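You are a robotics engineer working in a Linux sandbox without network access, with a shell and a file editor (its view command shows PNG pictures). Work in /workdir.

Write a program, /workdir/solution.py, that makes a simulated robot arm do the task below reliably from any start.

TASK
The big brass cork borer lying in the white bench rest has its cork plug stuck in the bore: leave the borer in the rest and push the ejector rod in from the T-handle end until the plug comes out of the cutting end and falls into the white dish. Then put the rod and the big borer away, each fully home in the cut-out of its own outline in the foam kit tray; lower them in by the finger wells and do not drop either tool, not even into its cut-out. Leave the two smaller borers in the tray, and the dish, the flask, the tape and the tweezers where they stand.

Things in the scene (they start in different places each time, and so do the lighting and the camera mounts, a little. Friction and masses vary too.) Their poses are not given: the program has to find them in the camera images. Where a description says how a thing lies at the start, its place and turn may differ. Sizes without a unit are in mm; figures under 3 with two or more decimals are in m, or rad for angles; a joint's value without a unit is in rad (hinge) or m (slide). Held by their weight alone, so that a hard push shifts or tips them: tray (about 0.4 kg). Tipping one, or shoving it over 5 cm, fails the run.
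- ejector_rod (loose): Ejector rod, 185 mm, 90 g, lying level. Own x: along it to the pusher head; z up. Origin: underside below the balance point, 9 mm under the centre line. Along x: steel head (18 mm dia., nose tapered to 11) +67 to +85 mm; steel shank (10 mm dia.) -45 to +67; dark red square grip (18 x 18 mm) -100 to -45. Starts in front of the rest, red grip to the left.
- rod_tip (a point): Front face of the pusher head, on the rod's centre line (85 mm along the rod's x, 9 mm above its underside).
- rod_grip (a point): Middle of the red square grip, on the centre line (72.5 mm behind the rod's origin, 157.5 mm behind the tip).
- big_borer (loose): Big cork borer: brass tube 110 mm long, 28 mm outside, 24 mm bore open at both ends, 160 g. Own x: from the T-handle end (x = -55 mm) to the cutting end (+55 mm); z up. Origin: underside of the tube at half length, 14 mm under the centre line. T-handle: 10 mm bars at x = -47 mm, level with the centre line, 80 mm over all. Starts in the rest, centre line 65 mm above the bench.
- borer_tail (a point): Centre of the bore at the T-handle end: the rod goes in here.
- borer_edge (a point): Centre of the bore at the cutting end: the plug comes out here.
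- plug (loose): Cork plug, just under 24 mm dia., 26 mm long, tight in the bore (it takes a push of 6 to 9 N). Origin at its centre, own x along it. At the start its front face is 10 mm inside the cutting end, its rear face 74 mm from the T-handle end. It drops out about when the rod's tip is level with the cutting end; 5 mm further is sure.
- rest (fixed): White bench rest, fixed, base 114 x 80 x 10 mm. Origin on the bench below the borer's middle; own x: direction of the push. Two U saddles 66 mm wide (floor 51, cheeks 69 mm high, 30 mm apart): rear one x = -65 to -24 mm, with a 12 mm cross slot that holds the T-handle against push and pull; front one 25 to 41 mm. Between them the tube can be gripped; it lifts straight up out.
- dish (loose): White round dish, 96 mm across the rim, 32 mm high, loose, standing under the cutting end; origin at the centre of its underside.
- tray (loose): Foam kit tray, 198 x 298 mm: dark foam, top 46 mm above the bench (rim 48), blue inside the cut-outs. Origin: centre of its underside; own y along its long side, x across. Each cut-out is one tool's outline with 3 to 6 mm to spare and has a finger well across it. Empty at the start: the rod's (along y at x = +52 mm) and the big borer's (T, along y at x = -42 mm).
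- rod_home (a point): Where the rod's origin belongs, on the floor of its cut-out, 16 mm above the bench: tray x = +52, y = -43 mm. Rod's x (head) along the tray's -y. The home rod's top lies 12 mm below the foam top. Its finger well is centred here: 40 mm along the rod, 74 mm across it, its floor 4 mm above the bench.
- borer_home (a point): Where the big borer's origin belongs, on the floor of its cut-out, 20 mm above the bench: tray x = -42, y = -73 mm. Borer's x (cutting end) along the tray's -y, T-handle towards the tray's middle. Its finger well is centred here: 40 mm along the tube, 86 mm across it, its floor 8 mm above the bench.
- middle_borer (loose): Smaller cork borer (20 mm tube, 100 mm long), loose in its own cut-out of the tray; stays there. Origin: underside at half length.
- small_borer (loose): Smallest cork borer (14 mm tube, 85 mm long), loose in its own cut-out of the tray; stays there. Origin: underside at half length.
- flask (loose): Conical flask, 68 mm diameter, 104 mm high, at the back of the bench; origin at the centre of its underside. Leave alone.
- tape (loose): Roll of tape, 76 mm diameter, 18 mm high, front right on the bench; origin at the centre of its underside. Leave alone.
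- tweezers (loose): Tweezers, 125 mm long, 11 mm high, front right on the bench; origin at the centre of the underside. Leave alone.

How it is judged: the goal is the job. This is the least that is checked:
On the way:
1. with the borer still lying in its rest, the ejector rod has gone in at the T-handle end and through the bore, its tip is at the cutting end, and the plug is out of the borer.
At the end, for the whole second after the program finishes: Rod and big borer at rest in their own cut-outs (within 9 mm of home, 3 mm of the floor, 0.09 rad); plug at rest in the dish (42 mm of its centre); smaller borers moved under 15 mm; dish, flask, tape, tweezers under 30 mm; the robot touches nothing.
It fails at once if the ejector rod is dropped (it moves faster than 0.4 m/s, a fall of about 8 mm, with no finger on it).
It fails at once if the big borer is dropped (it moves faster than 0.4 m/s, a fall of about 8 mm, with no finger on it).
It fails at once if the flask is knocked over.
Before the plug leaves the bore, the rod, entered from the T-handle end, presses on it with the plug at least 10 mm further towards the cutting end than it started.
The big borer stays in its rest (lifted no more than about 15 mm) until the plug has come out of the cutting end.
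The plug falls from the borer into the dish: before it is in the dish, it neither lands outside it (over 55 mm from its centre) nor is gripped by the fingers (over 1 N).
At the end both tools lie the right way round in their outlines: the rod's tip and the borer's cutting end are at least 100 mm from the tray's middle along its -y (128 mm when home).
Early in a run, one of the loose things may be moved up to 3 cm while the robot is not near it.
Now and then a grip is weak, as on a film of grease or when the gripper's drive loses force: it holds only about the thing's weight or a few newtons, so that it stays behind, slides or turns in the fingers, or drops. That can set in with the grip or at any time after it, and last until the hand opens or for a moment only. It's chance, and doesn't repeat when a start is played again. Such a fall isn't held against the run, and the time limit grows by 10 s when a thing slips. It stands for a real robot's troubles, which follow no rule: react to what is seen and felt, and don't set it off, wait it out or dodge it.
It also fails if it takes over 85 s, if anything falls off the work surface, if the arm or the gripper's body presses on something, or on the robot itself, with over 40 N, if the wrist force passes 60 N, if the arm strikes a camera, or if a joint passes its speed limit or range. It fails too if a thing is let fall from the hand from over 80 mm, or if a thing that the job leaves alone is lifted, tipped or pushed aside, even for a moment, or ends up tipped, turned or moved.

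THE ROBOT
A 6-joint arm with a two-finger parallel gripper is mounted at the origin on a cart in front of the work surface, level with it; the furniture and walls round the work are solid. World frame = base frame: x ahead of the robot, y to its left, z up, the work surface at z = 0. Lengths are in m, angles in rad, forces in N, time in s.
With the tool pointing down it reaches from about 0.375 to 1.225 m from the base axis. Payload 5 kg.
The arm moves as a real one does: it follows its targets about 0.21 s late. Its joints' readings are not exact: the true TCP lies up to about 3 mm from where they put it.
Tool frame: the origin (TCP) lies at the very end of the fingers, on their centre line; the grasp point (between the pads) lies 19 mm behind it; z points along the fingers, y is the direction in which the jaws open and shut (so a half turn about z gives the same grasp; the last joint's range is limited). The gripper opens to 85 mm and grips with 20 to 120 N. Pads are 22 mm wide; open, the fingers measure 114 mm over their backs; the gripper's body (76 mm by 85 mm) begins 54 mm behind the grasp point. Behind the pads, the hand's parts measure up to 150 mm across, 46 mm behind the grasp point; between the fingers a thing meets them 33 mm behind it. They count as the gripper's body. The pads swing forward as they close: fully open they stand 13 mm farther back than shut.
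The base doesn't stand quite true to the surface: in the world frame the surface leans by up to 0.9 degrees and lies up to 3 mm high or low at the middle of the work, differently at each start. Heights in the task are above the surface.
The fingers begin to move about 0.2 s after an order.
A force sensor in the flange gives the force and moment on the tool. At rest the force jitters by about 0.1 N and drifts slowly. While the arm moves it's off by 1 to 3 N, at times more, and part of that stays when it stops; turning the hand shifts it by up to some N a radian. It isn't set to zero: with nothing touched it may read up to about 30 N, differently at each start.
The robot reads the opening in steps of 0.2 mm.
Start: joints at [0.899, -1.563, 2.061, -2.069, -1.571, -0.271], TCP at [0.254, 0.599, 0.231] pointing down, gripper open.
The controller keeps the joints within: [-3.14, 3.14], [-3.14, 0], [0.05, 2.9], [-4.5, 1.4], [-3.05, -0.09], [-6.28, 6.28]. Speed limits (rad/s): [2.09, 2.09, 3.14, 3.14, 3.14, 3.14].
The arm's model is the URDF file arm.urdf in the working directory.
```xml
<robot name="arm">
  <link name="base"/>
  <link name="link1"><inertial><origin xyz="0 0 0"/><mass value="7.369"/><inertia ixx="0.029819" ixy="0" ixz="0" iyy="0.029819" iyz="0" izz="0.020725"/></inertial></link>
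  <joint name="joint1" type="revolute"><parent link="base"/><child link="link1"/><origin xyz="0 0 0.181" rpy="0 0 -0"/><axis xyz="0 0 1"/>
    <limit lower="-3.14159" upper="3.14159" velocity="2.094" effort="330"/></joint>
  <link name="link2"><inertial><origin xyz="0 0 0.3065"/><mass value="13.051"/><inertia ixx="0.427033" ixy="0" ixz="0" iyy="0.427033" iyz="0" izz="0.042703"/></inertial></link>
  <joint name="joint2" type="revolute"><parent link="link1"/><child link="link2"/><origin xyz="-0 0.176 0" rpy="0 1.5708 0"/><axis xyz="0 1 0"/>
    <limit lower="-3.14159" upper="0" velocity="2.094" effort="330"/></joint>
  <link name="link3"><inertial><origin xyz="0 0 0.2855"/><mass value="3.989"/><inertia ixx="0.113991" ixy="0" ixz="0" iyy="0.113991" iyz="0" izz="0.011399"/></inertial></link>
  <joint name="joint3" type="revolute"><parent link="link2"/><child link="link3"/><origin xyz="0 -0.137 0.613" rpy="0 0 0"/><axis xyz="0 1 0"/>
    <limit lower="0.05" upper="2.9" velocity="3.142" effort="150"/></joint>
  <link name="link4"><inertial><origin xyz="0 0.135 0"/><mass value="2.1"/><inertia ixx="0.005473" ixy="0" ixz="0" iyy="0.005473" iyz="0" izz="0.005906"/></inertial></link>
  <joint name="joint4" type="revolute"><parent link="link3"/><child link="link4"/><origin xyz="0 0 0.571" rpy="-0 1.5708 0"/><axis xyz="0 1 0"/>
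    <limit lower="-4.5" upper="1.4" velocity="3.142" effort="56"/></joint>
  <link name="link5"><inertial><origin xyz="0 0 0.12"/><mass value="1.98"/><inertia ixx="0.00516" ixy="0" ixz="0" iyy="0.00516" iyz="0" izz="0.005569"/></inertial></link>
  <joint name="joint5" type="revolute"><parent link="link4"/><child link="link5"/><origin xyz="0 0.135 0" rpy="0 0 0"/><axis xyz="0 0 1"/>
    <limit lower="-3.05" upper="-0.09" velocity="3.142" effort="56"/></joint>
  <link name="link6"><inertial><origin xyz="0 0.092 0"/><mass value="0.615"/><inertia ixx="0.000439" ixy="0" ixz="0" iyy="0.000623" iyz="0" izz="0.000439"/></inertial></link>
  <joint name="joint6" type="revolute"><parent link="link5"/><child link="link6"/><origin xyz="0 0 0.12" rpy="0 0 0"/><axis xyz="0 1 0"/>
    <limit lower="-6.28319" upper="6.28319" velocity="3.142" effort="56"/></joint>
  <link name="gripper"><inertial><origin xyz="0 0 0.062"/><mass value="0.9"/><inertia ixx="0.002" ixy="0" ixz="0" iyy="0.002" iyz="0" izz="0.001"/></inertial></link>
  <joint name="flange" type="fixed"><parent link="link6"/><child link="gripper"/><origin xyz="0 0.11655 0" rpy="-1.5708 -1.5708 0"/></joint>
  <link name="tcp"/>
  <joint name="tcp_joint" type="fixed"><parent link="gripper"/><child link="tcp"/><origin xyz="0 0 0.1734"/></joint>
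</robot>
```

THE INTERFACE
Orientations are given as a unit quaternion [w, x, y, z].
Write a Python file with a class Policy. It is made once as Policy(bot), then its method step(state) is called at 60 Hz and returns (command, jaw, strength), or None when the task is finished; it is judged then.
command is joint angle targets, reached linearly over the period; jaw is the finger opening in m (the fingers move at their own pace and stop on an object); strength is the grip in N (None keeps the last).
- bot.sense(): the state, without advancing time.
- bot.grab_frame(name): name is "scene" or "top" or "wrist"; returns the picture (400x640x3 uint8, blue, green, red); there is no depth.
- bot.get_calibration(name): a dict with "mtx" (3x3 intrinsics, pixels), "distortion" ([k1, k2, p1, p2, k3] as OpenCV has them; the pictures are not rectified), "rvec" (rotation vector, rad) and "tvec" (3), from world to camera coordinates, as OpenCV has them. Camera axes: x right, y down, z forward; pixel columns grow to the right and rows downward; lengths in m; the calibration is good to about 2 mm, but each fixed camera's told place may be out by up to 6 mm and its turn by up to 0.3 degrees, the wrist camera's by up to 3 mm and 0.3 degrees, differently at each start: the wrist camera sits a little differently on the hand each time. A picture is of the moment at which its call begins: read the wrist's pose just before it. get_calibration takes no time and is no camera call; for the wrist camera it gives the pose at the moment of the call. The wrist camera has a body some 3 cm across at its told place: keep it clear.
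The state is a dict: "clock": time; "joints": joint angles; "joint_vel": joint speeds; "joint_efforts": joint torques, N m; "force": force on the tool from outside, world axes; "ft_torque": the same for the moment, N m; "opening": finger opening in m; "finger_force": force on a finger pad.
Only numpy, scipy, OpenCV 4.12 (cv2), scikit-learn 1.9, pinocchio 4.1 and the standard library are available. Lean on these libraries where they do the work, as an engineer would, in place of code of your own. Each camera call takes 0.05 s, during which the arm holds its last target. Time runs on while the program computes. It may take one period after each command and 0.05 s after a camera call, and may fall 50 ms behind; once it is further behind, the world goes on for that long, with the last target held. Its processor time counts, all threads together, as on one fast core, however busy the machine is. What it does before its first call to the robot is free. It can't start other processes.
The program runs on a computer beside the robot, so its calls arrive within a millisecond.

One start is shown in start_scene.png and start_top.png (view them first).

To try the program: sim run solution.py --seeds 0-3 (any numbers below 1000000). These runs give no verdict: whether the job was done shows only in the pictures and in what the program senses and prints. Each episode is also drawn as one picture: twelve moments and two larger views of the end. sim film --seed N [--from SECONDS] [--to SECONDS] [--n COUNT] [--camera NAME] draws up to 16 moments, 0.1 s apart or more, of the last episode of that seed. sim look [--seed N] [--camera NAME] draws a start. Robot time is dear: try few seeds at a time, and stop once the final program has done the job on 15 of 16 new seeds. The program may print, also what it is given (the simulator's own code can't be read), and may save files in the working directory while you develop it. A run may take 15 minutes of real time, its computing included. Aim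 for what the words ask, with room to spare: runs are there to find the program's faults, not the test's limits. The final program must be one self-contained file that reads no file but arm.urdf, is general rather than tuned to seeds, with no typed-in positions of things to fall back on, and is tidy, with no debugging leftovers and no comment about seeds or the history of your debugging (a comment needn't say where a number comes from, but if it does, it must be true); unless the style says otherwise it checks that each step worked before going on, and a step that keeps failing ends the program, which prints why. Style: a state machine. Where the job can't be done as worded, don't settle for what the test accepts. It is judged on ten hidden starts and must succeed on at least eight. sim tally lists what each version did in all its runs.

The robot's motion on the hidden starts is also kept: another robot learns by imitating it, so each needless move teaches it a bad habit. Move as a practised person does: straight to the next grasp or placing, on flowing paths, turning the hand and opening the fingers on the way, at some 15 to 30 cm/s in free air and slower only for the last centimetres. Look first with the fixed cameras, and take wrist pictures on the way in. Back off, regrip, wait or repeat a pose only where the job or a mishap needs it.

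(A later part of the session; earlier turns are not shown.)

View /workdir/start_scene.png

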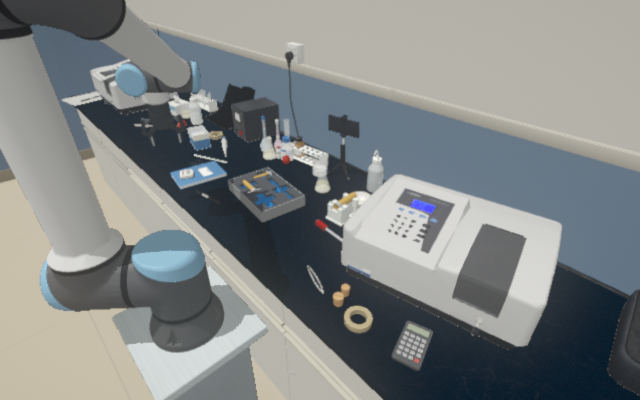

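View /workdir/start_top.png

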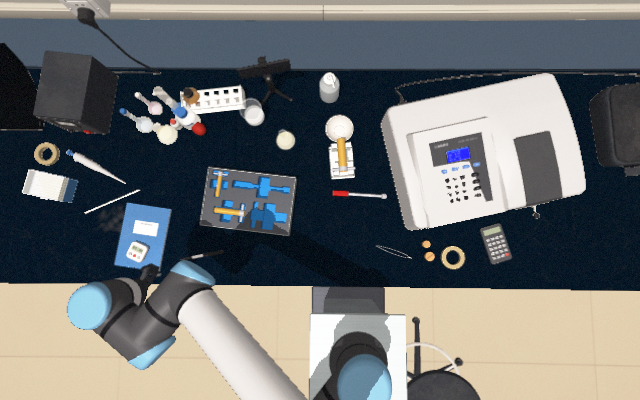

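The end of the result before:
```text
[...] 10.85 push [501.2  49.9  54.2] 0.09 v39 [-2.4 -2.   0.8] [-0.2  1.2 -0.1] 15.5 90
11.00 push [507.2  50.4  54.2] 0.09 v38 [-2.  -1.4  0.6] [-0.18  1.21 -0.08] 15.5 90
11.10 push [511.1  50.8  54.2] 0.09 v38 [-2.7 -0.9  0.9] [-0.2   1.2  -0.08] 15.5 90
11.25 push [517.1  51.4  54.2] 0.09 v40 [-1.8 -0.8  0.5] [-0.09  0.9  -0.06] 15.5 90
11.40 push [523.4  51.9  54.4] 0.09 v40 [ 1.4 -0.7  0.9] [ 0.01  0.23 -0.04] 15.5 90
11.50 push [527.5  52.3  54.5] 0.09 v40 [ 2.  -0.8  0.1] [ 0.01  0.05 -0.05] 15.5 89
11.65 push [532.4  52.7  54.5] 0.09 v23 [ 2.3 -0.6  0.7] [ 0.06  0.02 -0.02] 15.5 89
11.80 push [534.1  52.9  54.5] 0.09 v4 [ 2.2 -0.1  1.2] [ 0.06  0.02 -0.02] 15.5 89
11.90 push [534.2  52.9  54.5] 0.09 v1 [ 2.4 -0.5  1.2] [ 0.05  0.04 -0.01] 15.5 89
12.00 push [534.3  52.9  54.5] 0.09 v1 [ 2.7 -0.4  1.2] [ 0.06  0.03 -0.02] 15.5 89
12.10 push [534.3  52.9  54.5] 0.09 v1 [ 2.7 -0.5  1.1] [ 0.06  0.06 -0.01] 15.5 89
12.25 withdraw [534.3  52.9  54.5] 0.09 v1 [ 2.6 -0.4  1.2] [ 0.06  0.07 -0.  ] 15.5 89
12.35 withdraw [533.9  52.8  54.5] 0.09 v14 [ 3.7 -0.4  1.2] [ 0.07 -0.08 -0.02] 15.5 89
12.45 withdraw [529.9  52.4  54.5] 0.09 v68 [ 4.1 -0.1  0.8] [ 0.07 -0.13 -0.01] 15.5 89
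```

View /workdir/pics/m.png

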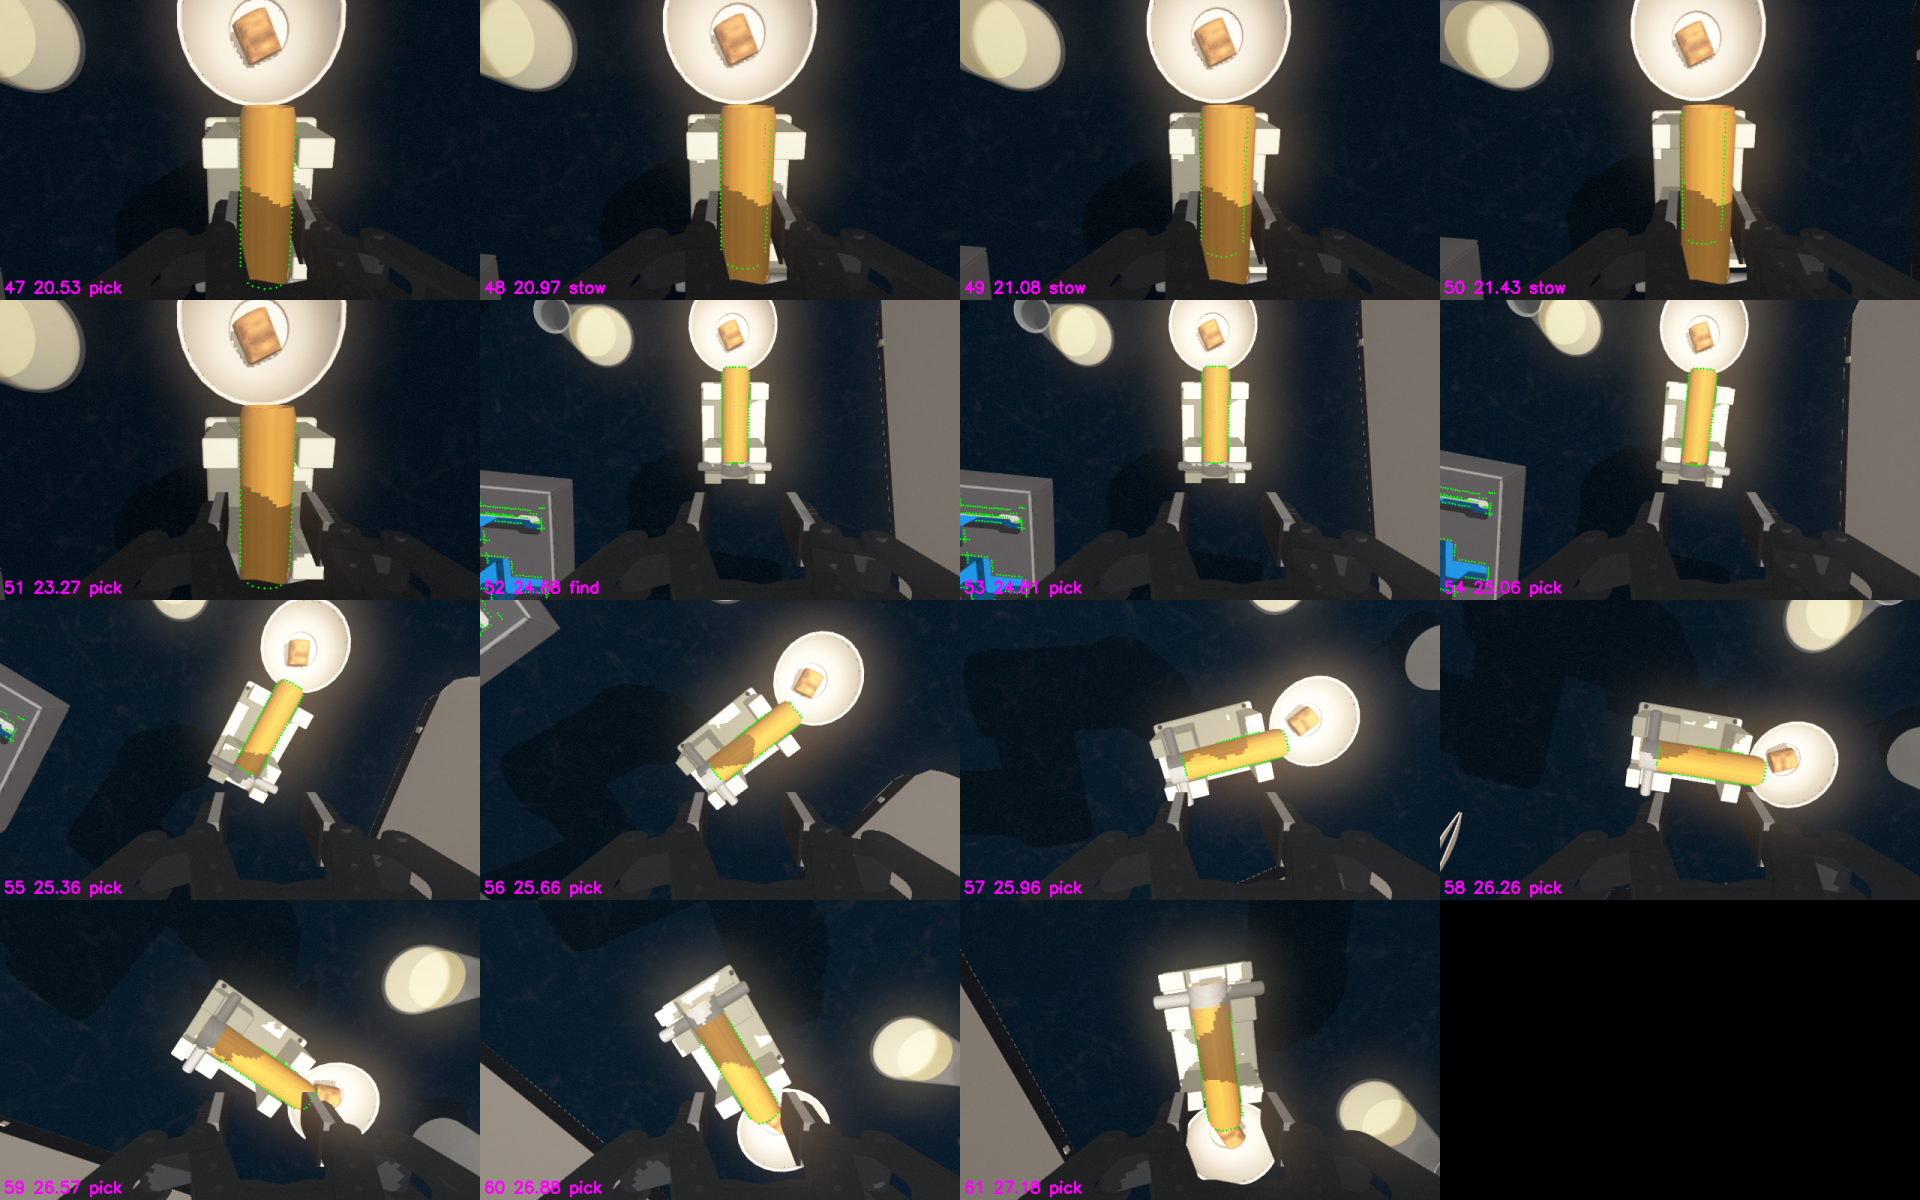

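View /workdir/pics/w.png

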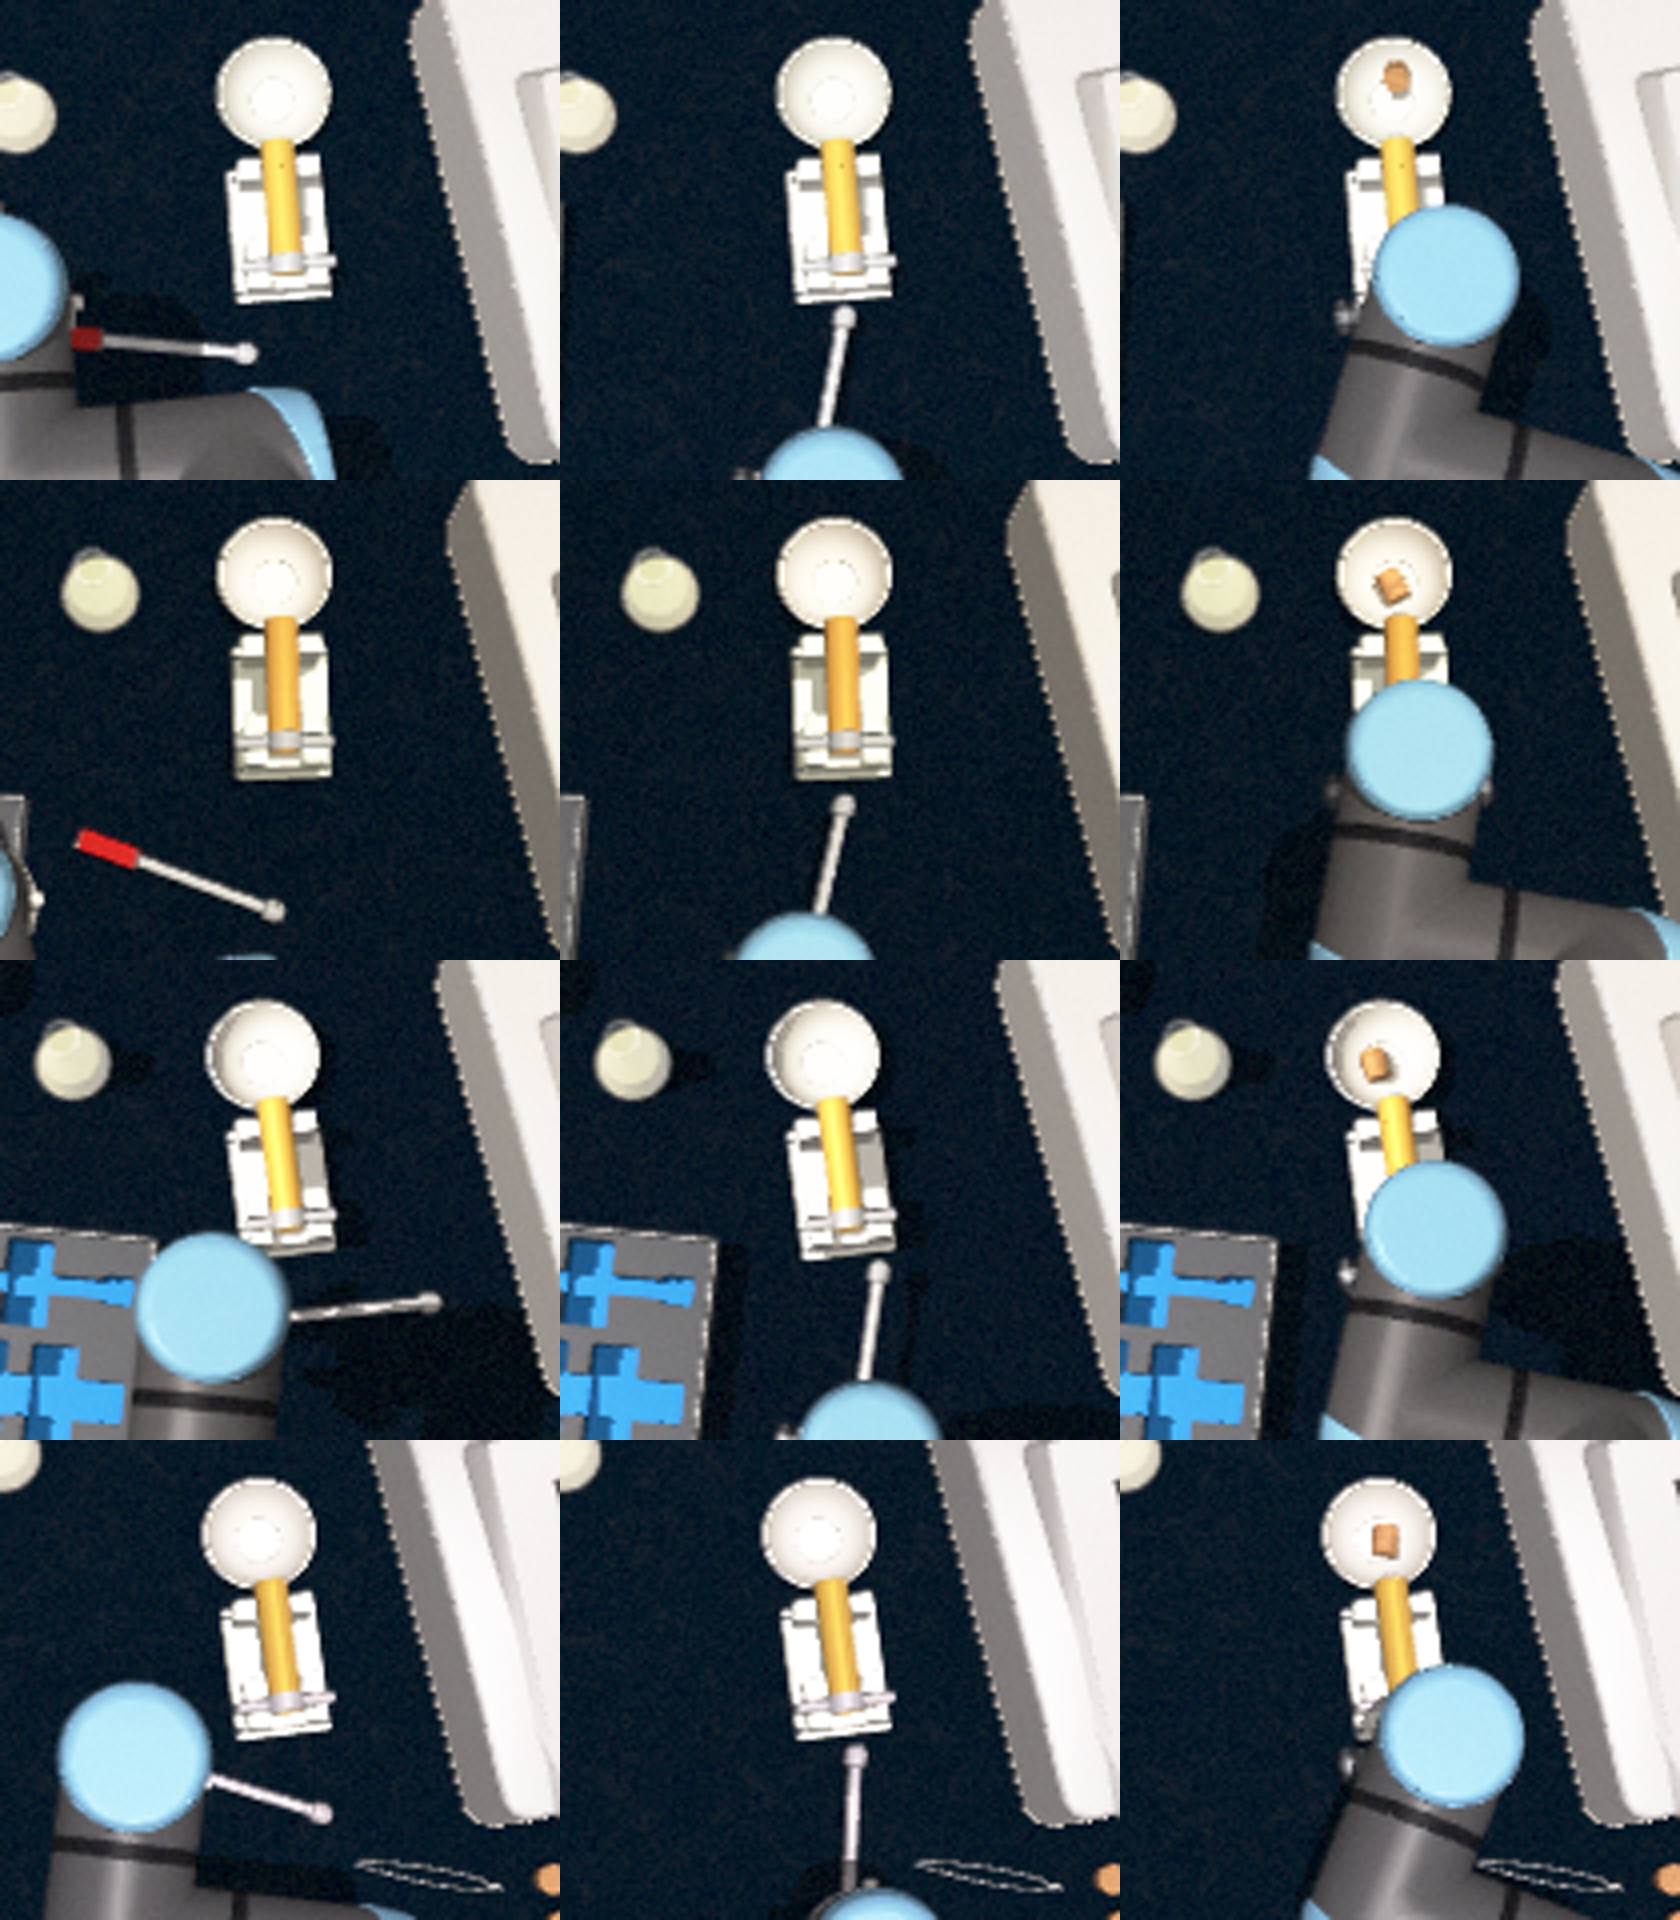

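```bash
cd /workdir; python - <<'E'
from dev.ed import Ed
e=Ed()
e.cut("def arc(","def rod_edges",'''def arc(eye, facing, x, radius, z, channel):
    """The outline of a cylinder's front (facing 1) or rear (-1) end.

    That is the near half of the rim, or the far half if the end faces the eye.
    """
    _, up, left = towards_eye(eye, 0.0, z)
    half = 1 if facing * (x - eye[0]) > 0 else -1
    angles = np.linspace(-0.7, 0.7, 9)[:, None]
    points = [x, 0, z] + radius * (half * np.cos(angles) * up + np.sin(angles) * left)
    return edge(points, facing * (np.cos(angles) * left - half * np.sin(angles) * up), channel)


''')
e.rep("    if -60 < eye[0] < 85:","    if -60 < eye[0] < 130:")
e.rep("    edges = [arc(eye, -1, -39.5, 14, 14, BRASS)]\n","    edges = [arc(eye, 1, 55, 12.5, 14, BRASS), arc(eye, -1, -39.5, 14, 14, BRASS, solid=True)]\n")
e.rep("    if eye[0] < 55:\n        edges.append(arc(eye, 1, 55, 12.5, 14, BRASS))\n","")
e.rep("def arc(eye, facing, x, radius, z, channel):","def arc(eye, facing, x, radius, z, channel, solid=False):")
e.rep("or the far half if the end faces the eye.\n","or the far half if the end faces the eye,\n    unless the body goes on beyond it (`solid`) in another colour.\n")
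e.rep("half = 1 if facing","half = 1 if solid or facing")
e.rep("def borer_edges(eye):",'''def grip_edges(eye):
    """The rod's red grip alone, for when the white rest lies behind the shank."""
    edges = rod_edges(eye)
    return edges[edges[:, 6] == RED]


def borer_edges(eye):''')
e.rep('''            view, self.tool.edges, lambda change: hand @''','''            view, grip_edges if self.held_in_bore() else self.tool.edges,
            lambda change: hand @''')
e.rep("return change if len(edges) >= 14 and","return change if len(edges) >= 10 and")
e.rep('''    # ---- watching the held tool
''','''    def held_in_bore(self):
        return self.grasp is BY_GRIP and self.rod_in_bore()

    # ---- watching the held tool
''')
e.rep("if self.grasp is not BY_GRIP or not self.rod_in_bore():","if not self.held_in_bore():")
e.cut("        change = self.shift_in_hand(view, (4 * MM, 0.2","        self.doubts += 1",'''        in_bore = self.held_in_bore()
        upright = (0.5 * MM, 0.005) if in_bore else (2 * MM, 0.04)
        change = self.shift_in_hand(view, (4 * MM, 0.2 * MM, *upright, 0.002))
        if change is not None:
            slide, _, sink, dip, _ = change
            if self.grasp is BY_GRIP:
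                sagged = abs(sink - dip * (ROD_TIP - BY_GRIP.along)) > 4 * MM and not in_bore
            else:
                sagged = abs(sink) > 4 * MM or abs(dip) > 0.08
            if abs(slide) < 2.5 * MM and not sagged:
                self.doubts = 0
                return
''')
e.rep('''        self.scene.put(tool, pose, level=False)
        if view.hand''','''        if tool is BORER and np.linalg.norm((pose - self.rest)[:3, 3]) < 0.025:
            self.scene.put(BORER, self.rest)
        else:
            self.scene.put(tool, pose, level=False)
        if view.hand''')
e.rep('''    def push(self):
''','''    def push(self):
        self.rest = self.scene.pose(BORER)
''')
e.cut('''        """Whether there is cork inside''',"    def lies_at_home",'''        """Whether there is cork in the white dish, other than where a stuck plug would stand out."""
        cell = 2 * MM
        points = grid(frame((0.09, 0, BORER_AXIS)), 40, cell)
        plan = top.sample(top.project(apply(inverse(self.scene.camera(top)) @ self.rest, points)))
        x, y = points[..., 0], points[..., 1]
        cork = plan @ CHANNELS[BRASS] > 0.25 * (plan[..., 2] + 30)
        white = np.argwhere((plan.min(axis=-1) > 120) & (x > 0.055) & ~cork)
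        if len(white) < 100:
            return False
        dish = cv2.fillConvexPoly(np.zeros(cork.shape, np.uint8),
                                  cv2.convexHull(white[:, ::-1].astype(np.int32)), 1)
        fallen = cork & (dish > 0) & ((x > 0.083) | (np.abs(y) > 0.018))
        return fallen.sum() * cell ** 2 > (8 * MM) ** 2

''')
e.save()
E
cat > dev/replay.py <<'E'
from dev.rv import *
import os
def pol(p):
    o=S.Policy(None);o.scene=scene(p);o.sensed=p[1];return o
def inhand(P,verbose=True):
    o=None;last=None
    for i,p in enumerate(P):
        if p[7] is None or p[0]!='wrist' or p[1]['finger_force']<5: continue
        w=p[1]['opening'];g=S.BY_SHANK if w<.0125 else S.BY_GRIP if w<.02 else S.BY_TUBE
        if p[4]=='pick':
            o=pol(p);o.grasp=g;o.tool=g.tool;o.rest=o.scene.pose(S.BORER);o.held=o.held_as_seen=p[7]
            c=o.shift_in_hand(view(p),(2e-3,1.5e-3,.3e-3,.003,.02));print(i,'ref',g.width,None if c is None else c*1e3)
            if c is not None:o.held_as_seen=o.shifted(o.held,c)
            rows=[];continue
        if o is None:continue
        o.sensed=p[1];f=o.shift_in_hand;R=[]
        o.shift_in_hand=lambda *a,**k:(R.append(f(*a,**k)),R[-1])[1]
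        try:o.watch_grip(view(p))
        except S.Slip:pass
        del o.shift_in_hand
        c=R[0];print('   %.1f'%p[1]['clock'],p[4],None if c is None else np.round(c[[0,2,3]]*1e3,1),'DOUBT' if o.doubts else '',end=';')
    print()
def peaks(L):
    t=np.array([l[0]['clock'] for l in L]);F=np.array([l[0]['force'] for l in L])
    from scipy.ndimage import median_filter
    d=np.linalg.norm(F-median_filter(F,(121,1),mode='nearest'),axis=1);out=[]
    for i in np.argsort(-d):
        if d[i]<9:break
        if all(abs(t[i]-a)>.5 for a,_,_ in out):out.append((round(float(t[i]),2),L[i][3],round(d[i])))
    print('peaks',sorted(out))
E
python - <<'E'
from dev.replay import *
for n in ['17632','31650','7341','23703','15799']:
    L,P=load(n);print(n);peaks(L)
    if n=='17632':continue
    inhand(P)
    for p in [p for p in P if p[0]=='top'][1:]:
        o=pol(p);o.rest=o.scene.pose(S.BORER);print(o.plug_in_dish(view(p)),end=' ')
E
```

```text
17632
peaks [(6.79, 'pick', 25), (9.59, 'pick', 23), (18.32, 'set_down', 12)]
31650
peaks [(3.69, 'pick', 23), (12.31, 'set_down', 12), (23.51, 'pick', 23), (25.99, 'set_down', 37), (29.19, 'pick', 23), (31.71, 'set_down', 35), (34.88, 'pick', 27), (37.38, 'set_down', 43)]
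12 ref 0.018 [-0.22  0.15  0.11 -0.42 -0.92]
   4.2 push [0.4 0.5 2.1] ;   4.5 push [0.3 0.4 1.1] ;   4.8 push [0.4 0.9 3.4] ;   5.1 push [0.3 0.7 3.4] ;   5.4 push [0.5 1.5 5.1] ;   5.7 push [0.6 1.5 1.8] ;   6.0 push [ 0.   0.1 -0.2] ;   6.3 push [ 0.   0.1 -0.2] ;   6.6 push [ 0.   0.1 -0.2] ;   6.9 push [ 0.1  0.  -0. ] ;   7.1 push [ 0.1  0.  -0. ] ;   7.3 push [ 0.1 -0.   0. ] ;   7.5 push [ 0.  0. -0.] ;   7.7 push [ 0.  0. -0.] ;   7.9 push [0.1 0.  0. ] ;   8.1 push [ 0.1 -0.   0. ] ;   8.3 push [ 0.4 -0.   0.1] ;33 ref 0.01 [ 0.27  0.08 -0.01  0.17  0.93]
39 ref 0.01 [-0.25  0.07 -0.01  0.24  0.34]
   18.0 stow [ 0.  -0.1  2.8] ;   18.3 stow [0. 0. 4.] ;   18.6 stow [-0.   0.1  3.4] ;   18.9 stow [-0.   0.2  1.3] ;   19.2 stow [ 0.  -0.3  3. ] ;51 ref 0.028 [ 0.36 -0.08  0.03 -0.06  4.11]
   24.0 stow [0.1 0.3 1.1] ;   24.1 stow [0.1 0.3 0.5] ;   24.4 stow [ 0.1  0.2 -1.5] ;59 ref 0.028 [ 0.64  0.2  -0.07  0.26 -1.27]
   29.7 stow [-0.1 -0.8 -5.1] ;   29.8 stow [-0.  -0.6  3. ] ;   30.1 stow [-0.  -0.9 -3.6] ;67 ref 0.028 [ 0.81  0.05 -0.06 -0.02 -0.11]
   35.4 stow [-0.1 -0.9 -5.9] ;   35.5 stow [-0.1 -0.8 -1.6] ;   35.8 stow [-0.1 -0.9 -4.3] ;
False False True 7341
peaks [(3.95, 'pick', 23), (20.48, 'pick', 22), (23.0, 'set_down', 35)]
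13 ref 0.018 [-0.12  0.19 -0.02  0.07  0.94]
   4.4 push [-0.3 -0.7  5.7] ;   4.7 push [-0.6 -1.3 13.6] ;   5.0 push [-0.   0.3  5.9] ;   5.3 push [0.  0.4 5.7] ;   5.6 push [0.  0.4 6.5] ;   5.9 push [0.2 0.9 3.5] ;   6.2 push [-0.   0.7 -3.7] ;   6.5 push [-0.3  0.1 -0.2] ;   6.8 push [-0.3  0.1 -0.2] ;   7.1 push [-0.3  0.1 -0.2] ;   7.4 push [-0.  -0.1  0.1] ;   7.6 push [ 0.  -0.2  0.3] ;   7.8 push [ 0.  -0.1  0.3] ;   8.0 push [-0.  -0.1  0.2] ;   8.2 push [-0.  -0.1  0.2] ;   8.4 push [-0.  -0.1  0.2] ;   8.6 push [-0.  -0.1  0.2] ;   8.8 push [ 0.3 -0.2  0.4] ;35 ref 0.01 [-0.11  0.14 -0.03  0.42  2.13]
   14.9 stow [ 0.1 -0.5  7.4] ;   15.2 stow [ 0.  -0.4  4.9] ;   15.6 stow [ 0.  -0.4  5.6] ;   15.9 stow [ 0.1 -0.3 11. ] ;   16.2 stow [ 0.  -0.3  2.8] ;47 ref 0.028 [ 0.06  0.1  -0.08  0.3  -1.17]
   21.0 stow [-0.  -0.7  8. ] ;   21.1 stow [-0.1 -0.6  8.9] ;   21.4 stow [-0.  -0.5 11.7] ;
False False True 23703
peaks [(3.85, 'pick', 30), (15.9, 'set_down', 28), (20.52, 'stow', 9), (23.73, 'pick', 24), (26.25, 'set_down', 37), (29.44, 'pick', 24), (31.96, 'set_down', 35)]
13 ref 0.018 [-0.76  0.04 -0.02 -0.06  1.65]
   4.3 push [-0.2 -0.4  3. ] ;   4.6 push [-0.1 -0.3  3.3] ;   4.9 push [-0.3 -0.1 13. ] ;   5.2 push [-0.2  0.1 11.2] ;   5.5 push [-0.2 -0.  11.2] ;   5.8 push [-0.1  0.1  6.6] ;   6.1 push [-0.1 -0.1  0.1] ;   6.4 push [-0.1 -0.1  0.1] ;   6.7 push [-0.1 -0.1  0.1] ;   7.0 push [-0.1 -0.1  0.2] ;   7.2 push [-0.  -0.1  0.2] ;   7.3 push [-0.  -0.1  0.2] ;   7.7 push [-0.1 -0.1  0.2] ;29 ref 0.018 [ 0.08  0.23 -0.11  0.22  1.29]
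   10.3 push [-0.  -0.3  0.6] ;   10.5 push [-0.  -0.3  0.5] ;   10.7 push [-0.1 -0.3  0.5] ;   10.9 push [-0.1 -0.3  0.5] ;   11.1 push [-0.1 -0.2  0.4] ;   11.3 push [-0.1 -0.3  0.6] ;   11.5 push [ 0.1 -0.3  0.6] ;   11.7 push [ 0.2 -0.2  0.5] ;40 ref 0.01 [ 0.75  0.    0.03 -0.25  3.04]
   17.9 stow [-0.   0.3 -5.1] ;   18.2 stow [-0.   0.2 -9.3] ;   18.5 stow [ -0.1   0.2 -10.4] ;   18.8 stow [ -0.    0.1 -11.4] ;   19.1 stow [ 0.  -0.2 -8.8] ;52 ref 0.028 [-0.81  0.1  -0.02 -0.04 -4.57]
   24.2 stow [-0.  -0.3  2.3] ;   24.3 stow [-0.  -0.4  4.1] ;   24.7 stow [-0.  -0.5  2.2] ;60 ref 0.028 [ 0.04  0.25 -0.11  0.19  0.59]
   29.9 stow [-0.2 -1.2 -1.2] ;   30.0 stow [-0.1 -1.1  3.6] ;   30.4 stow [-0.1 -1.1  5.4] ;
False False True 15799
peaks [(4.0, 'pick', 34), (20.87, 'pick', 26), (23.37, 'set_down', 40)]
13 ref 0.018 [ 0.13  0.19 -0.04  0.36 -0.07]
   4.5 push [-0.5 -0.6 14.7] ;   4.8 push [-0.4 -0.4 16.1] ;   5.1 push [-0.4 -0.2 16.8] ;   5.4 push [0.1 0.7 6. ] ;   5.7 push [0.1 0.6 5.7] ;   6.0 push [0.  0.3 5.2] ;   6.3 push [-0.2 -0.   7.7] ;   6.6 push [-0.  -0.1  0.1] ;   6.9 push [-0.  -0.1  0.1] ;   7.2 push [-0.1  0.  -0.1] ;   7.5 push [-0.  -0.1  0.1] ;   7.7 push [-0.  -0.1  0.1] ;   7.9 push [-0.  -0.1  0.1] ;   8.1 push [-0.1 -0.1  0.1] ;   8.3 push [-0.1 -0.1  0.1] ;   8.5 push [-0.1 -0.1  0. ] ;   8.7 push [-0.  -0.1  0.1] ;   8.9 push [ 0.1 -0.1  0.1] ;35 ref 0.01 [-0.47  0.12 -0.06  0.76  2.66]
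   14.9 stow [ 0.2 -0.5 15.5] ;   15.2 stow [ 0.2 -0.4 18.8] ;   15.6 stow [ 0.1 -0.5 18.5] ;   15.9 stow [ 0.2 -0.5 11.5] ;   16.2 stow [ 0.2 -0.5 15.2] ;   16.5 stow [ 0.2 -0.9 11.4] ;48 ref 0.028 [ 0.03  0.1  -0.01 -0.06  2.57]
   21.4 stow [ 0.  -0.1 -2.3] ;   21.5 stow [ 0.  -0.2 -1.4] ;   21.8 stow [ 0.  -0.2 -5.2] ;
False False True
```

```bash
cd /workdir; python - <<'E'
from dev.replay import *
L,P=load('15799');trace(L,3.7,4.3,1);trace(L,20.7,21.1,1);print();trace(L,9.3,18.6,9)
E
```

```text
3.70 pick [488.3 105.8  -0.2] -1.89 v17 [0. 0. 0.] [0. 0. 0.] 29.1 0
3.72 pick [488.3 105.8  -0.4] -1.89 v14 [-0.1  0.   0.4] [-0.01 -0.02 -0.01] 29.1 0
3.73 pick [488.3 105.8  -0.6] -1.89 v10 [0.2 0.2 0.7] [ 0.01 -0.02 -0.  ] 29.1 0
3.75 pick [488.3 105.8  -0.8] -1.89 v8 [0.  0.8 0.5] [ 0.01 -0.01 -0.  ] 29.1 0
3.77 pick [488.3 105.8  -0.9] -1.89 v6 [0.6 0.5 0.6] [ 0.01 -0.03 -0.01] 29.1 0
3.78 pick [488.3 105.8  -1. ] -1.89 v5 [0.2 0.2 0.9] [ 0.01 -0.01  0.02] 29.1 0
3.80 pick [488.3 105.8  -1.1] -1.89 v3 [0.4 0.5 0.6] [ 0.01 -0.03  0.  ] 29.1 0
3.82 pick [488.3 105.8  -1.1] -1.89 v4 [0.5 0.4 0.9] [ 0.   -0.03 -0.02] 29.1 0
3.83 pick [488.3 105.8  -1.2] -1.89 v3 [0.3 0.5 0.6] [ 0.02 -0.03 -0.02] 29.1 0
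3.85 pick [488.3 105.8  -1.2] -1.89 v3 [-0.   0.2  0.7] [-0.01 -0.01 -0.01] 29.1 0
3.87 pick [488.3 105.8  -1.2] -1.89 v1 [-0.2  0.6  0.7] [ 0.   -0.02  0.  ] 29.1 0
3.88 pick [488.3 105.8  -1.2] -1.89 v2 [0.3 0.5 0.6] [ 0.   -0.02 -0.02] 29.1 0
3.90 pick [488.3 105.9  -1.3] -1.89 v1 [0.2 0.4 0.9] [ 0.01 -0.01  0.01] 29.1 0
3.92 pick [488.3 105.8  -1.3] -1.89 v1 [0.2 0.6 0.6] [ 0.02 -0.03 -0.02] 27.6 0
3.93 pick [488.3 105.9  -1.3] -1.89 v1 [0.3 0.6 0.7] [ 0.01 -0.02 -0.  ] 25.5 0
3.95 pick [488.3 105.8  -1.3] -1.89 v1 [0.4 0.5 0.5] [-0.   -0.02  0.  ] 23.0 0
3.97 pick [488.3 105.9  -1.3] -1.89 v2 [0.1 0.8 0.5] [ 0.01 -0.02 -0.01] 20.7 0
3.98 pick [488.3 105.9  -1.3] -1.89 v2 [-0.   0.5  0.6] [-0.   -0.02 -0.01] 18.2 0
4.00 pick [488.4 105.8  -1.3] -1.89 v27 [-9.2 -1.  32.5] [-0.28  2.57 -0.04] 16.3 63
4.02 pick [488.7 105.8  -1. ] -1.89 v5 [0.9 0.3 9.4] [ 0.03  0.15 -0.01] 15.7 88
4.03 pick [488.8 105.8  -1. ] -1.89 v1 [-1.7  0.3  8.6] [ 0.04  0.58 -0.03] 15.7 88
4.05 pick [488.7 105.8  -1. ] -1.89 v1 [-1.4  0.1  9.9] [-0.07  0.39 -0.02] 15.7 88
4.07 push [488.7 105.8  -1. ] -1.89 v0 [-1.2  0.1  9.6] [-0.07  0.45 -0.01] 15.7 88
4.13 push [488.8 105.8  -1. ] -1.89 v2 [-1.5  0.2 10. ] [-0.05  0.5  -0.01] 15.7 88
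4.15 push [488.8 105.8  -1. ] -1.89 v1 [-1.3  0.2  9.7] [-0.05  0.49 -0.01] 15.7 88
4.17 push [488.7 105.8  -1. ] -1.89 v2 [-0.9  0.4  8.6] [-0.05  0.33 -0.02] 15.7 88
4.18 push [488.7 105.8  -1. ] -1.89 v2 [0.8 0.6 4.3] [-0.04 -0.18 -0.02] 15.7 88
4.20 push [488.7 105.8  -0.9] -1.89 v7 [1.5 0.5 0.8] [ 0.02 -0.16 -0.  ] 15.7 88
4.22 push [488.6 105.8  -0.9] -1.89 v10 [ 0.9  0.5 -0.5] [ 0.01 -0.04 -0.01] 15.7 88
4.23 push [488.5 105.8  -0.7] -1.89 v13 [ 0.5  0.5 -0.7] [ 0.03 -0.04  0.01] 15.7 88
4.25 push [488.4 105.8  -0.5] -1.89 v20 [ 0.3  0.5 -1.2] [ 0.08 -0.01 -0.01] 15.7 88
4.27 push [488.3 105.8  -0.1] -1.89 v27 [ 1.   0.6 -1.5] [ 0.06 -0.03 -0.01] 15.7 88
4.28 push [488.2 105.9   0.4] -1.89 v37 [ 0.3  0.4 -1.3] [ 0.05 -0.02 -0.01] 15.7 88
4.30 push [488.2 105.9   1.1] -1.89 v45 [ 0.6  0.2 -1.3] [ 0.06 -0.03 -0.01] 15.7 88
20.70 pick [575.5   0.9  50.4] 0.11 v3 [0. 0. 0.] [0. 0. 0.] 42.0 0
20.72 pick [575.5   0.9  50.4] 0.11 v1 [-0.2  0.  -0.1] [-0.   -0.02 -0.  ] 42.0 0
20.73 pick [575.5   0.9  50.4] 0.11 v1 [-0.1  0.  -0.1] [-0.01 -0.01  0.  ] 42.0 0
20.75 pick [575.5   0.9  50.3] 0.11 v2 [-0.   0.1 -0.1] [ 0.   -0.01  0.01] 42.0 0
20.77 pick [575.6   0.9  50.3] 0.11 v1 [-0.2  0.2 -0.5] [-0.   -0.02  0.01] 40.5 0
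20.78 pick [575.6   0.9  50.3] 0.11 v2 [ 0.1 -0.2 -0.2] [ 0.   -0.02 -0.01] 38.5 0
20.80 pick [575.6   0.9  50.3] 0.11 v1 [ 0.1  0.3 -0.1] [ 0.   -0.02  0.01] 36.2 0
20.82 pick [575.6   0.9  50.3] 0.11 v1 [0.2 0.2 0. ] [ 0.01 -0.03  0.  ] 33.6 0
20.83 pick [575.6   0.9  50.3] 0.11 v0 [ 0.   0.  -0.5] [-0.01 -0.01 -0.  ] 31.1 0
20.85 pick [575.6   0.9  50.3] 0.11 v1 [ 0.2  0.  -0.2] [ 0.01 -0.01  0.02] 28.6 0
20.87 pick [575.6   0.9  50.3] 0.11 v15 [-9.2  1.8 23.1] [0.54 2.66 0.02] 26.8 46
20.88 pick [575.7   0.8  50.4] 0.11 v2 [-5.4  1.4 11. ] [0.22 1.49 0.01] 26.8 44
20.90 pick [575.6   0.8  50.5] 0.11 v2 [-4.9  1.   7.6] [0.31 1.47 0.  ] 26.8 44
20.92 pick [575.6   0.8  50.5] 0.11 v1 [-3.8  1.   7.6] [ 0.15  1.1  -0.  ] 26.8 44
20.93 stow [575.6   0.8  50.5] 0.11 v1 [-3.5  0.6  7.4] [0.15 1.08 0.02] 26.8 44
21.00 stow [575.6   0.8  50.5] 0.11 v2 [-3.5  0.9  7.1] [0.16 1.05 0.  ] 26.8 44
21.02 stow [575.6   0.8  50.5] 0.11 v2 [-3.7  0.9  6.6] [0.15 1.04 0.01] 26.8 44
21.03 stow [575.6   0.8  50.5] 0.11 v2 [-3.   0.9  6.5] [0.13 0.97 0.01] 26.8 44
21.05 stow [575.6   0.8  50.5] 0.11 v2 [-2.4  0.3  4.6] [ 0.07  0.8  -0.01] 26.8 44
21.07 stow [575.6   0.8  50.5] 0.11 v2 [-0.8 -0.   1.1] [-0.05  0.32 -0.  ] 26.8 44
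21.08 stow [575.6   0.9  50.6] 0.11 v5 [ 0.   0.1 -2.3] [-0.03 -0.01  0.02] 26.8 43
21.10 stow [575.5   0.9  50.6] 0.11 v8 [ 0.1  0.3 -2.5] [ 0.02 -0.01 -0.01] 26.8 43

9.30 push [481.8  -9.4  54.6] 0.11 v3 [0. 0. 0.] [0. 0. 0.] 15.5 90
9.55 withdraw [481.7  -9.5  54.6] 0.11 v9 [ 0.9 -0.3 -0.1] [ 0.03 -0.17 -0.01] 15.5 90
9.70 withdraw [473.4 -10.5  54.7] 0.11 v102 [ 1.7 -0.6 -0.2] [ 0.01 -0.14 -0.01] 15.5 90
9.85 withdraw [453.9 -12.8  54.7] 0.11 v143 [ 1.6 -1.  -0.1] [ 0.01  0.02 -0.01] 15.5 90
10.00 withdraw [431.8 -15.3  54.6] 0.11 v149 [ 1.3 -0.3 -1.7] [ 0.    0.02 -0.01] 15.5 90
10.15 withdraw [409.4 -17.8  54.5] 0.11 v150 [ 0.9 -0.2 -1. ] [-0.02  0.03 -0.02] 15.5 90
10.30 withdraw [387.  -20.3  54.4] 0.11 v149 [ 0.3 -1.1  0.2] [ 0.01  0.02 -0.02] 15.5 90
10.45 set_down [364.7 -22.7  54.3] 0.11 v144 [-0.4 -0.5 -1.1] [ 0.01  0.07 -0.02] 15.5 90
10.60 set_down [347.7 -23.3  53.9] 0.10 v78 [ 0.2 -1.4 -0.8] [-0.1   0.16 -0.01] 15.5 90
10.75 set_down [340.2 -13.9  53.6] 0.03 v119 [ 1.5 -0.7 -1.9] [-0.14  0.06 -0.01] 15.5 90
10.90 set_down [336.2   8.7  53.4] -0.13 v177 [-0.6 -1.8 -0.9] [-0.04  0.07  0.01] 15.5 90
11.05 set_down [337.2  35.4  53.3] -0.34 v177 [-0.5 -0.3  0. ] [0.04 0.09 0.02] 15.5 90
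11.20 set_down [344.1  60.3  53.5] -0.55 v169 [ 0.5  0.8 -0.3] [0.05 0.08 0.01] 15.5 90
11.35 set_down [356.8  81.8  53.8] -0.76 v165 [-0.6 -0.2 -0.1] [0.07 0.09 0.04] 15.5 90
11.50 set_down [374.4  98.9  54. ] -0.97 v163 [-0.7 -0.6 -0.6] [0.09 0.07 0.05] 15.5 90
11.65 set_down [396.1 110.5  54.1] -1.18 v166 [ 0.7 -2.  -1.3] [0.11 0.04 0.06] 15.5 90
11.80 set_down [420.4 116.   54. ] -1.39 v168 [-2.   0.3 -1.8] [0.11 0.   0.05] 15.5 90
11.95 set_down [443.1 115.5  53.4] -1.57 v126 [ 1.4  0.5 -0.8] [ 0.07 -0.11  0.04] 15.5 90
12.10 set_down [455.2 113.3  46. ] -1.66 v92 [-0.4 -1.2  0.9] [ 0.03 -0.11  0.04] 15.5 90
12.25 set_down [457.6 112.8  31. ] -1.68 v107 [-0.7 -0.8  1.2] [ 0.03 -0.02  0.06] 15.5 90
12.40 set_down [457.8 112.8  14.8] -1.69 v102 [-0.3 -0.7  0.3] [ 0.04 -0.01  0.05] 15.5 90
12.55 set_down [457.6 112.8   3.7] -1.69 v41 [-0.8 -0.9 -0.7] [0.04 0.   0.05] 15.5 90
12.70 set_down [457.6 112.8   0.6] -1.69 v10 [-1.1 -0.7  0.2] [-0.02  0.04  0.05] 16.1 73
12.85 set_down [457.6 112.8  -0.7] -1.69 v7 [-0.9 -0.8  0.3] [-0.    0.03  0.02] 17.1 33
13.00 set_down [457.7 112.8  -1.6] -1.69 v3 [-1.7 -0.5  3.8] [0.06 0.31 0.03] 17.1 33
13.15 set_down [457.6 112.8  -1.6] -1.69 v1 [-0.5 -0.8 -0.2] [-0.01 -0.03  0.08] 17.1 32
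13.35 pick [457.6 112.8  -1.4] -1.69 v2 [-0.6 -0.8  0.6] [ 0.01 -0.01  0.05] 29.1 0
13.50 pick [457.2 109.4  -1.3] -1.69 v61 [0.3 1.5 0.2] [ 0.13 -0.01  0.05] 29.1 0
13.65 pick [455.7  94.   -0.9] -1.69 v135 [ 0.4  0.1 -0.2] [0.06 0.   0.04] 29.1 0
13.80 pick [453.4  72.6  -0.3] -1.69 v148 [-1.4 -0.7  1.3] [ 0.02 -0.    0.05] 29.1 0
13.95 pick [451.1  52.2   0.1] -1.69 v111 [-1.  -1.   0.6] [-0.11 -0.01  0.04] 29.1 0
14.10 pick [449.8  42.3  -1.6] -1.69 v28 [-1.3 -0.5  0.2] [-0.07  0.01  0.04] 29.1 0
14.25 pick [449.5  40.8  -2.3] -1.69 v4 [-0.5 -0.1  0.2] [-0.01 -0.    0.05] 29.1 0
14.40 pick [449.4  40.6  -2.4] -1.69 v1 [-0.4 -0.6  0. ] [-0.   -0.02  0.05] 18.2 0
14.60 stow [449.5  40.5  -2.3] -1.69 v2 [-1.8  0.3  3.5] [0.13 0.22 0.05] 7.9 41
14.75 stow [449.1  40.6   1.1] -1.69 v70 [-0.8  0.5 -2.4] [-0.01  0.01  0.06] 7.9 41
14.90 stow [449.6  40.4  21.4] -1.69 v191 [-1.6 -1.7 -2.3] [-0.   -0.    0.04] 8.6 29
15.10 stow [450.6  40.4  63.2] -1.69 v210 [-0.4 -1.3  1.3] [-0.07 -0.01  0.06] 8.6 29
15.25 stow [453.3  46.4  88.1] -1.69 v143 [-2.1 -2.3  0.2] [-0.21  0.07  0.05] 8.6 29
15.45 stow [467.8  80.1  96.2] -1.68 v251 [-2.3 -1.3  0.4] [-0.1   0.03  0.05] 8.6 29
15.65 stow [489.6 129.6  97. ] -1.68 v272 [ 1.3 -0.4  0.6] [-0.05 -0.    0.05] 8.6 29
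15.80 stow [506.1 167.8  97.1] -1.67 v279 [ 0.  -1.2 -1.5] [-0.02  0.    0.06] 8.6 29
16.00 stow [528.3 219.3  97.1] -1.67 v277 [ 0.5 -1.7 -1.4] [-0.02  0.02  0.05] 8.6 29
16.15 stow [544.9 257.9  97.1] -1.66 v282 [-0.9 -0.9 -1.2] [-0.02 -0.01  0.05] 8.6 29
16.35 stow [567.1 309.4  97.1] -1.66 v278 [-1.  -1.7 -1.2] [0.01 0.   0.05] 8.6 29
16.55 stow [585.6 353.1  92.6] -1.65 v175 [ 0.2 -0.4 -0.3] [ 0.15 -0.06  0.07] 8.6 29
16.70 stow [591.1 366.5  76.2] -1.65 v144 [-0.4 -1.5  1.3] [ 0.1  -0.04  0.05] 8.6 29
16.85 stow [592.2 368.4  55.8] -1.65 v124 [-0.2 -0.3 -1.9] [-0.   -0.01  0.06] 8.6 29
17.00 stow [592.2 368.6  40.3] -1.65 v87 [-0.3 -0.9 -0.2] [-0.02 -0.01  0.05] 8.6 29
17.15 stow [592.2 368.7  28.1] -1.65 v75 [-0.2 -0.1 -1. ] [-0.01 -0.    0.06] 8.6 29
17.30 stow [592.1 368.6  20.4] -1.65 v27 [-0.3 -1.1 -0.9] [-0.02 -0.    0.05] 8.6 29
17.45 stow [592.1 368.7  18.3] -1.65 v10 [-0.6 -0.7 -0.5] [-0.02 -0.    0.07] 8.6 29
17.60 stow [592.2 368.7  17.1] -1.65 v7 [-0.3 -0.4 -0. ] [-0.05 -0.01  0.06] 8.6 29
17.75 stow [592.3 368.7  16.7] -1.65 v1 [-1.1 -0.8  3.1] [-0.02  0.22  0.05] 8.6 29
17.90 stow [592.2 368.7  16.8] -1.65 v3 [-0.5 -0.8  0.7] [-0.02 -0.    0.06] 16.9 0
18.05 stow [592.1 368.6  17.1] -1.65 v13 [-0.7 -0.9 -0.1] [-0.02 -0.    0.05] 25.9 0
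18.20 stow [591.9 368.6  26.1] -1.65 v120 [ 0.  -1.7 -1.5] [-0.03  0.    0.05] 25.9 0
18.35 pick [592.4 368.7  50.9] -1.65 v191 [-0.2  0.5  0.1] [-0.02 -0.01  0.07] 25.9 0
18.60 pick [592.7 365.   96. ] -1.63 v143 [0.5 1.8 1. ] [ 0.17 -0.03  0.06] 25.9 0
```

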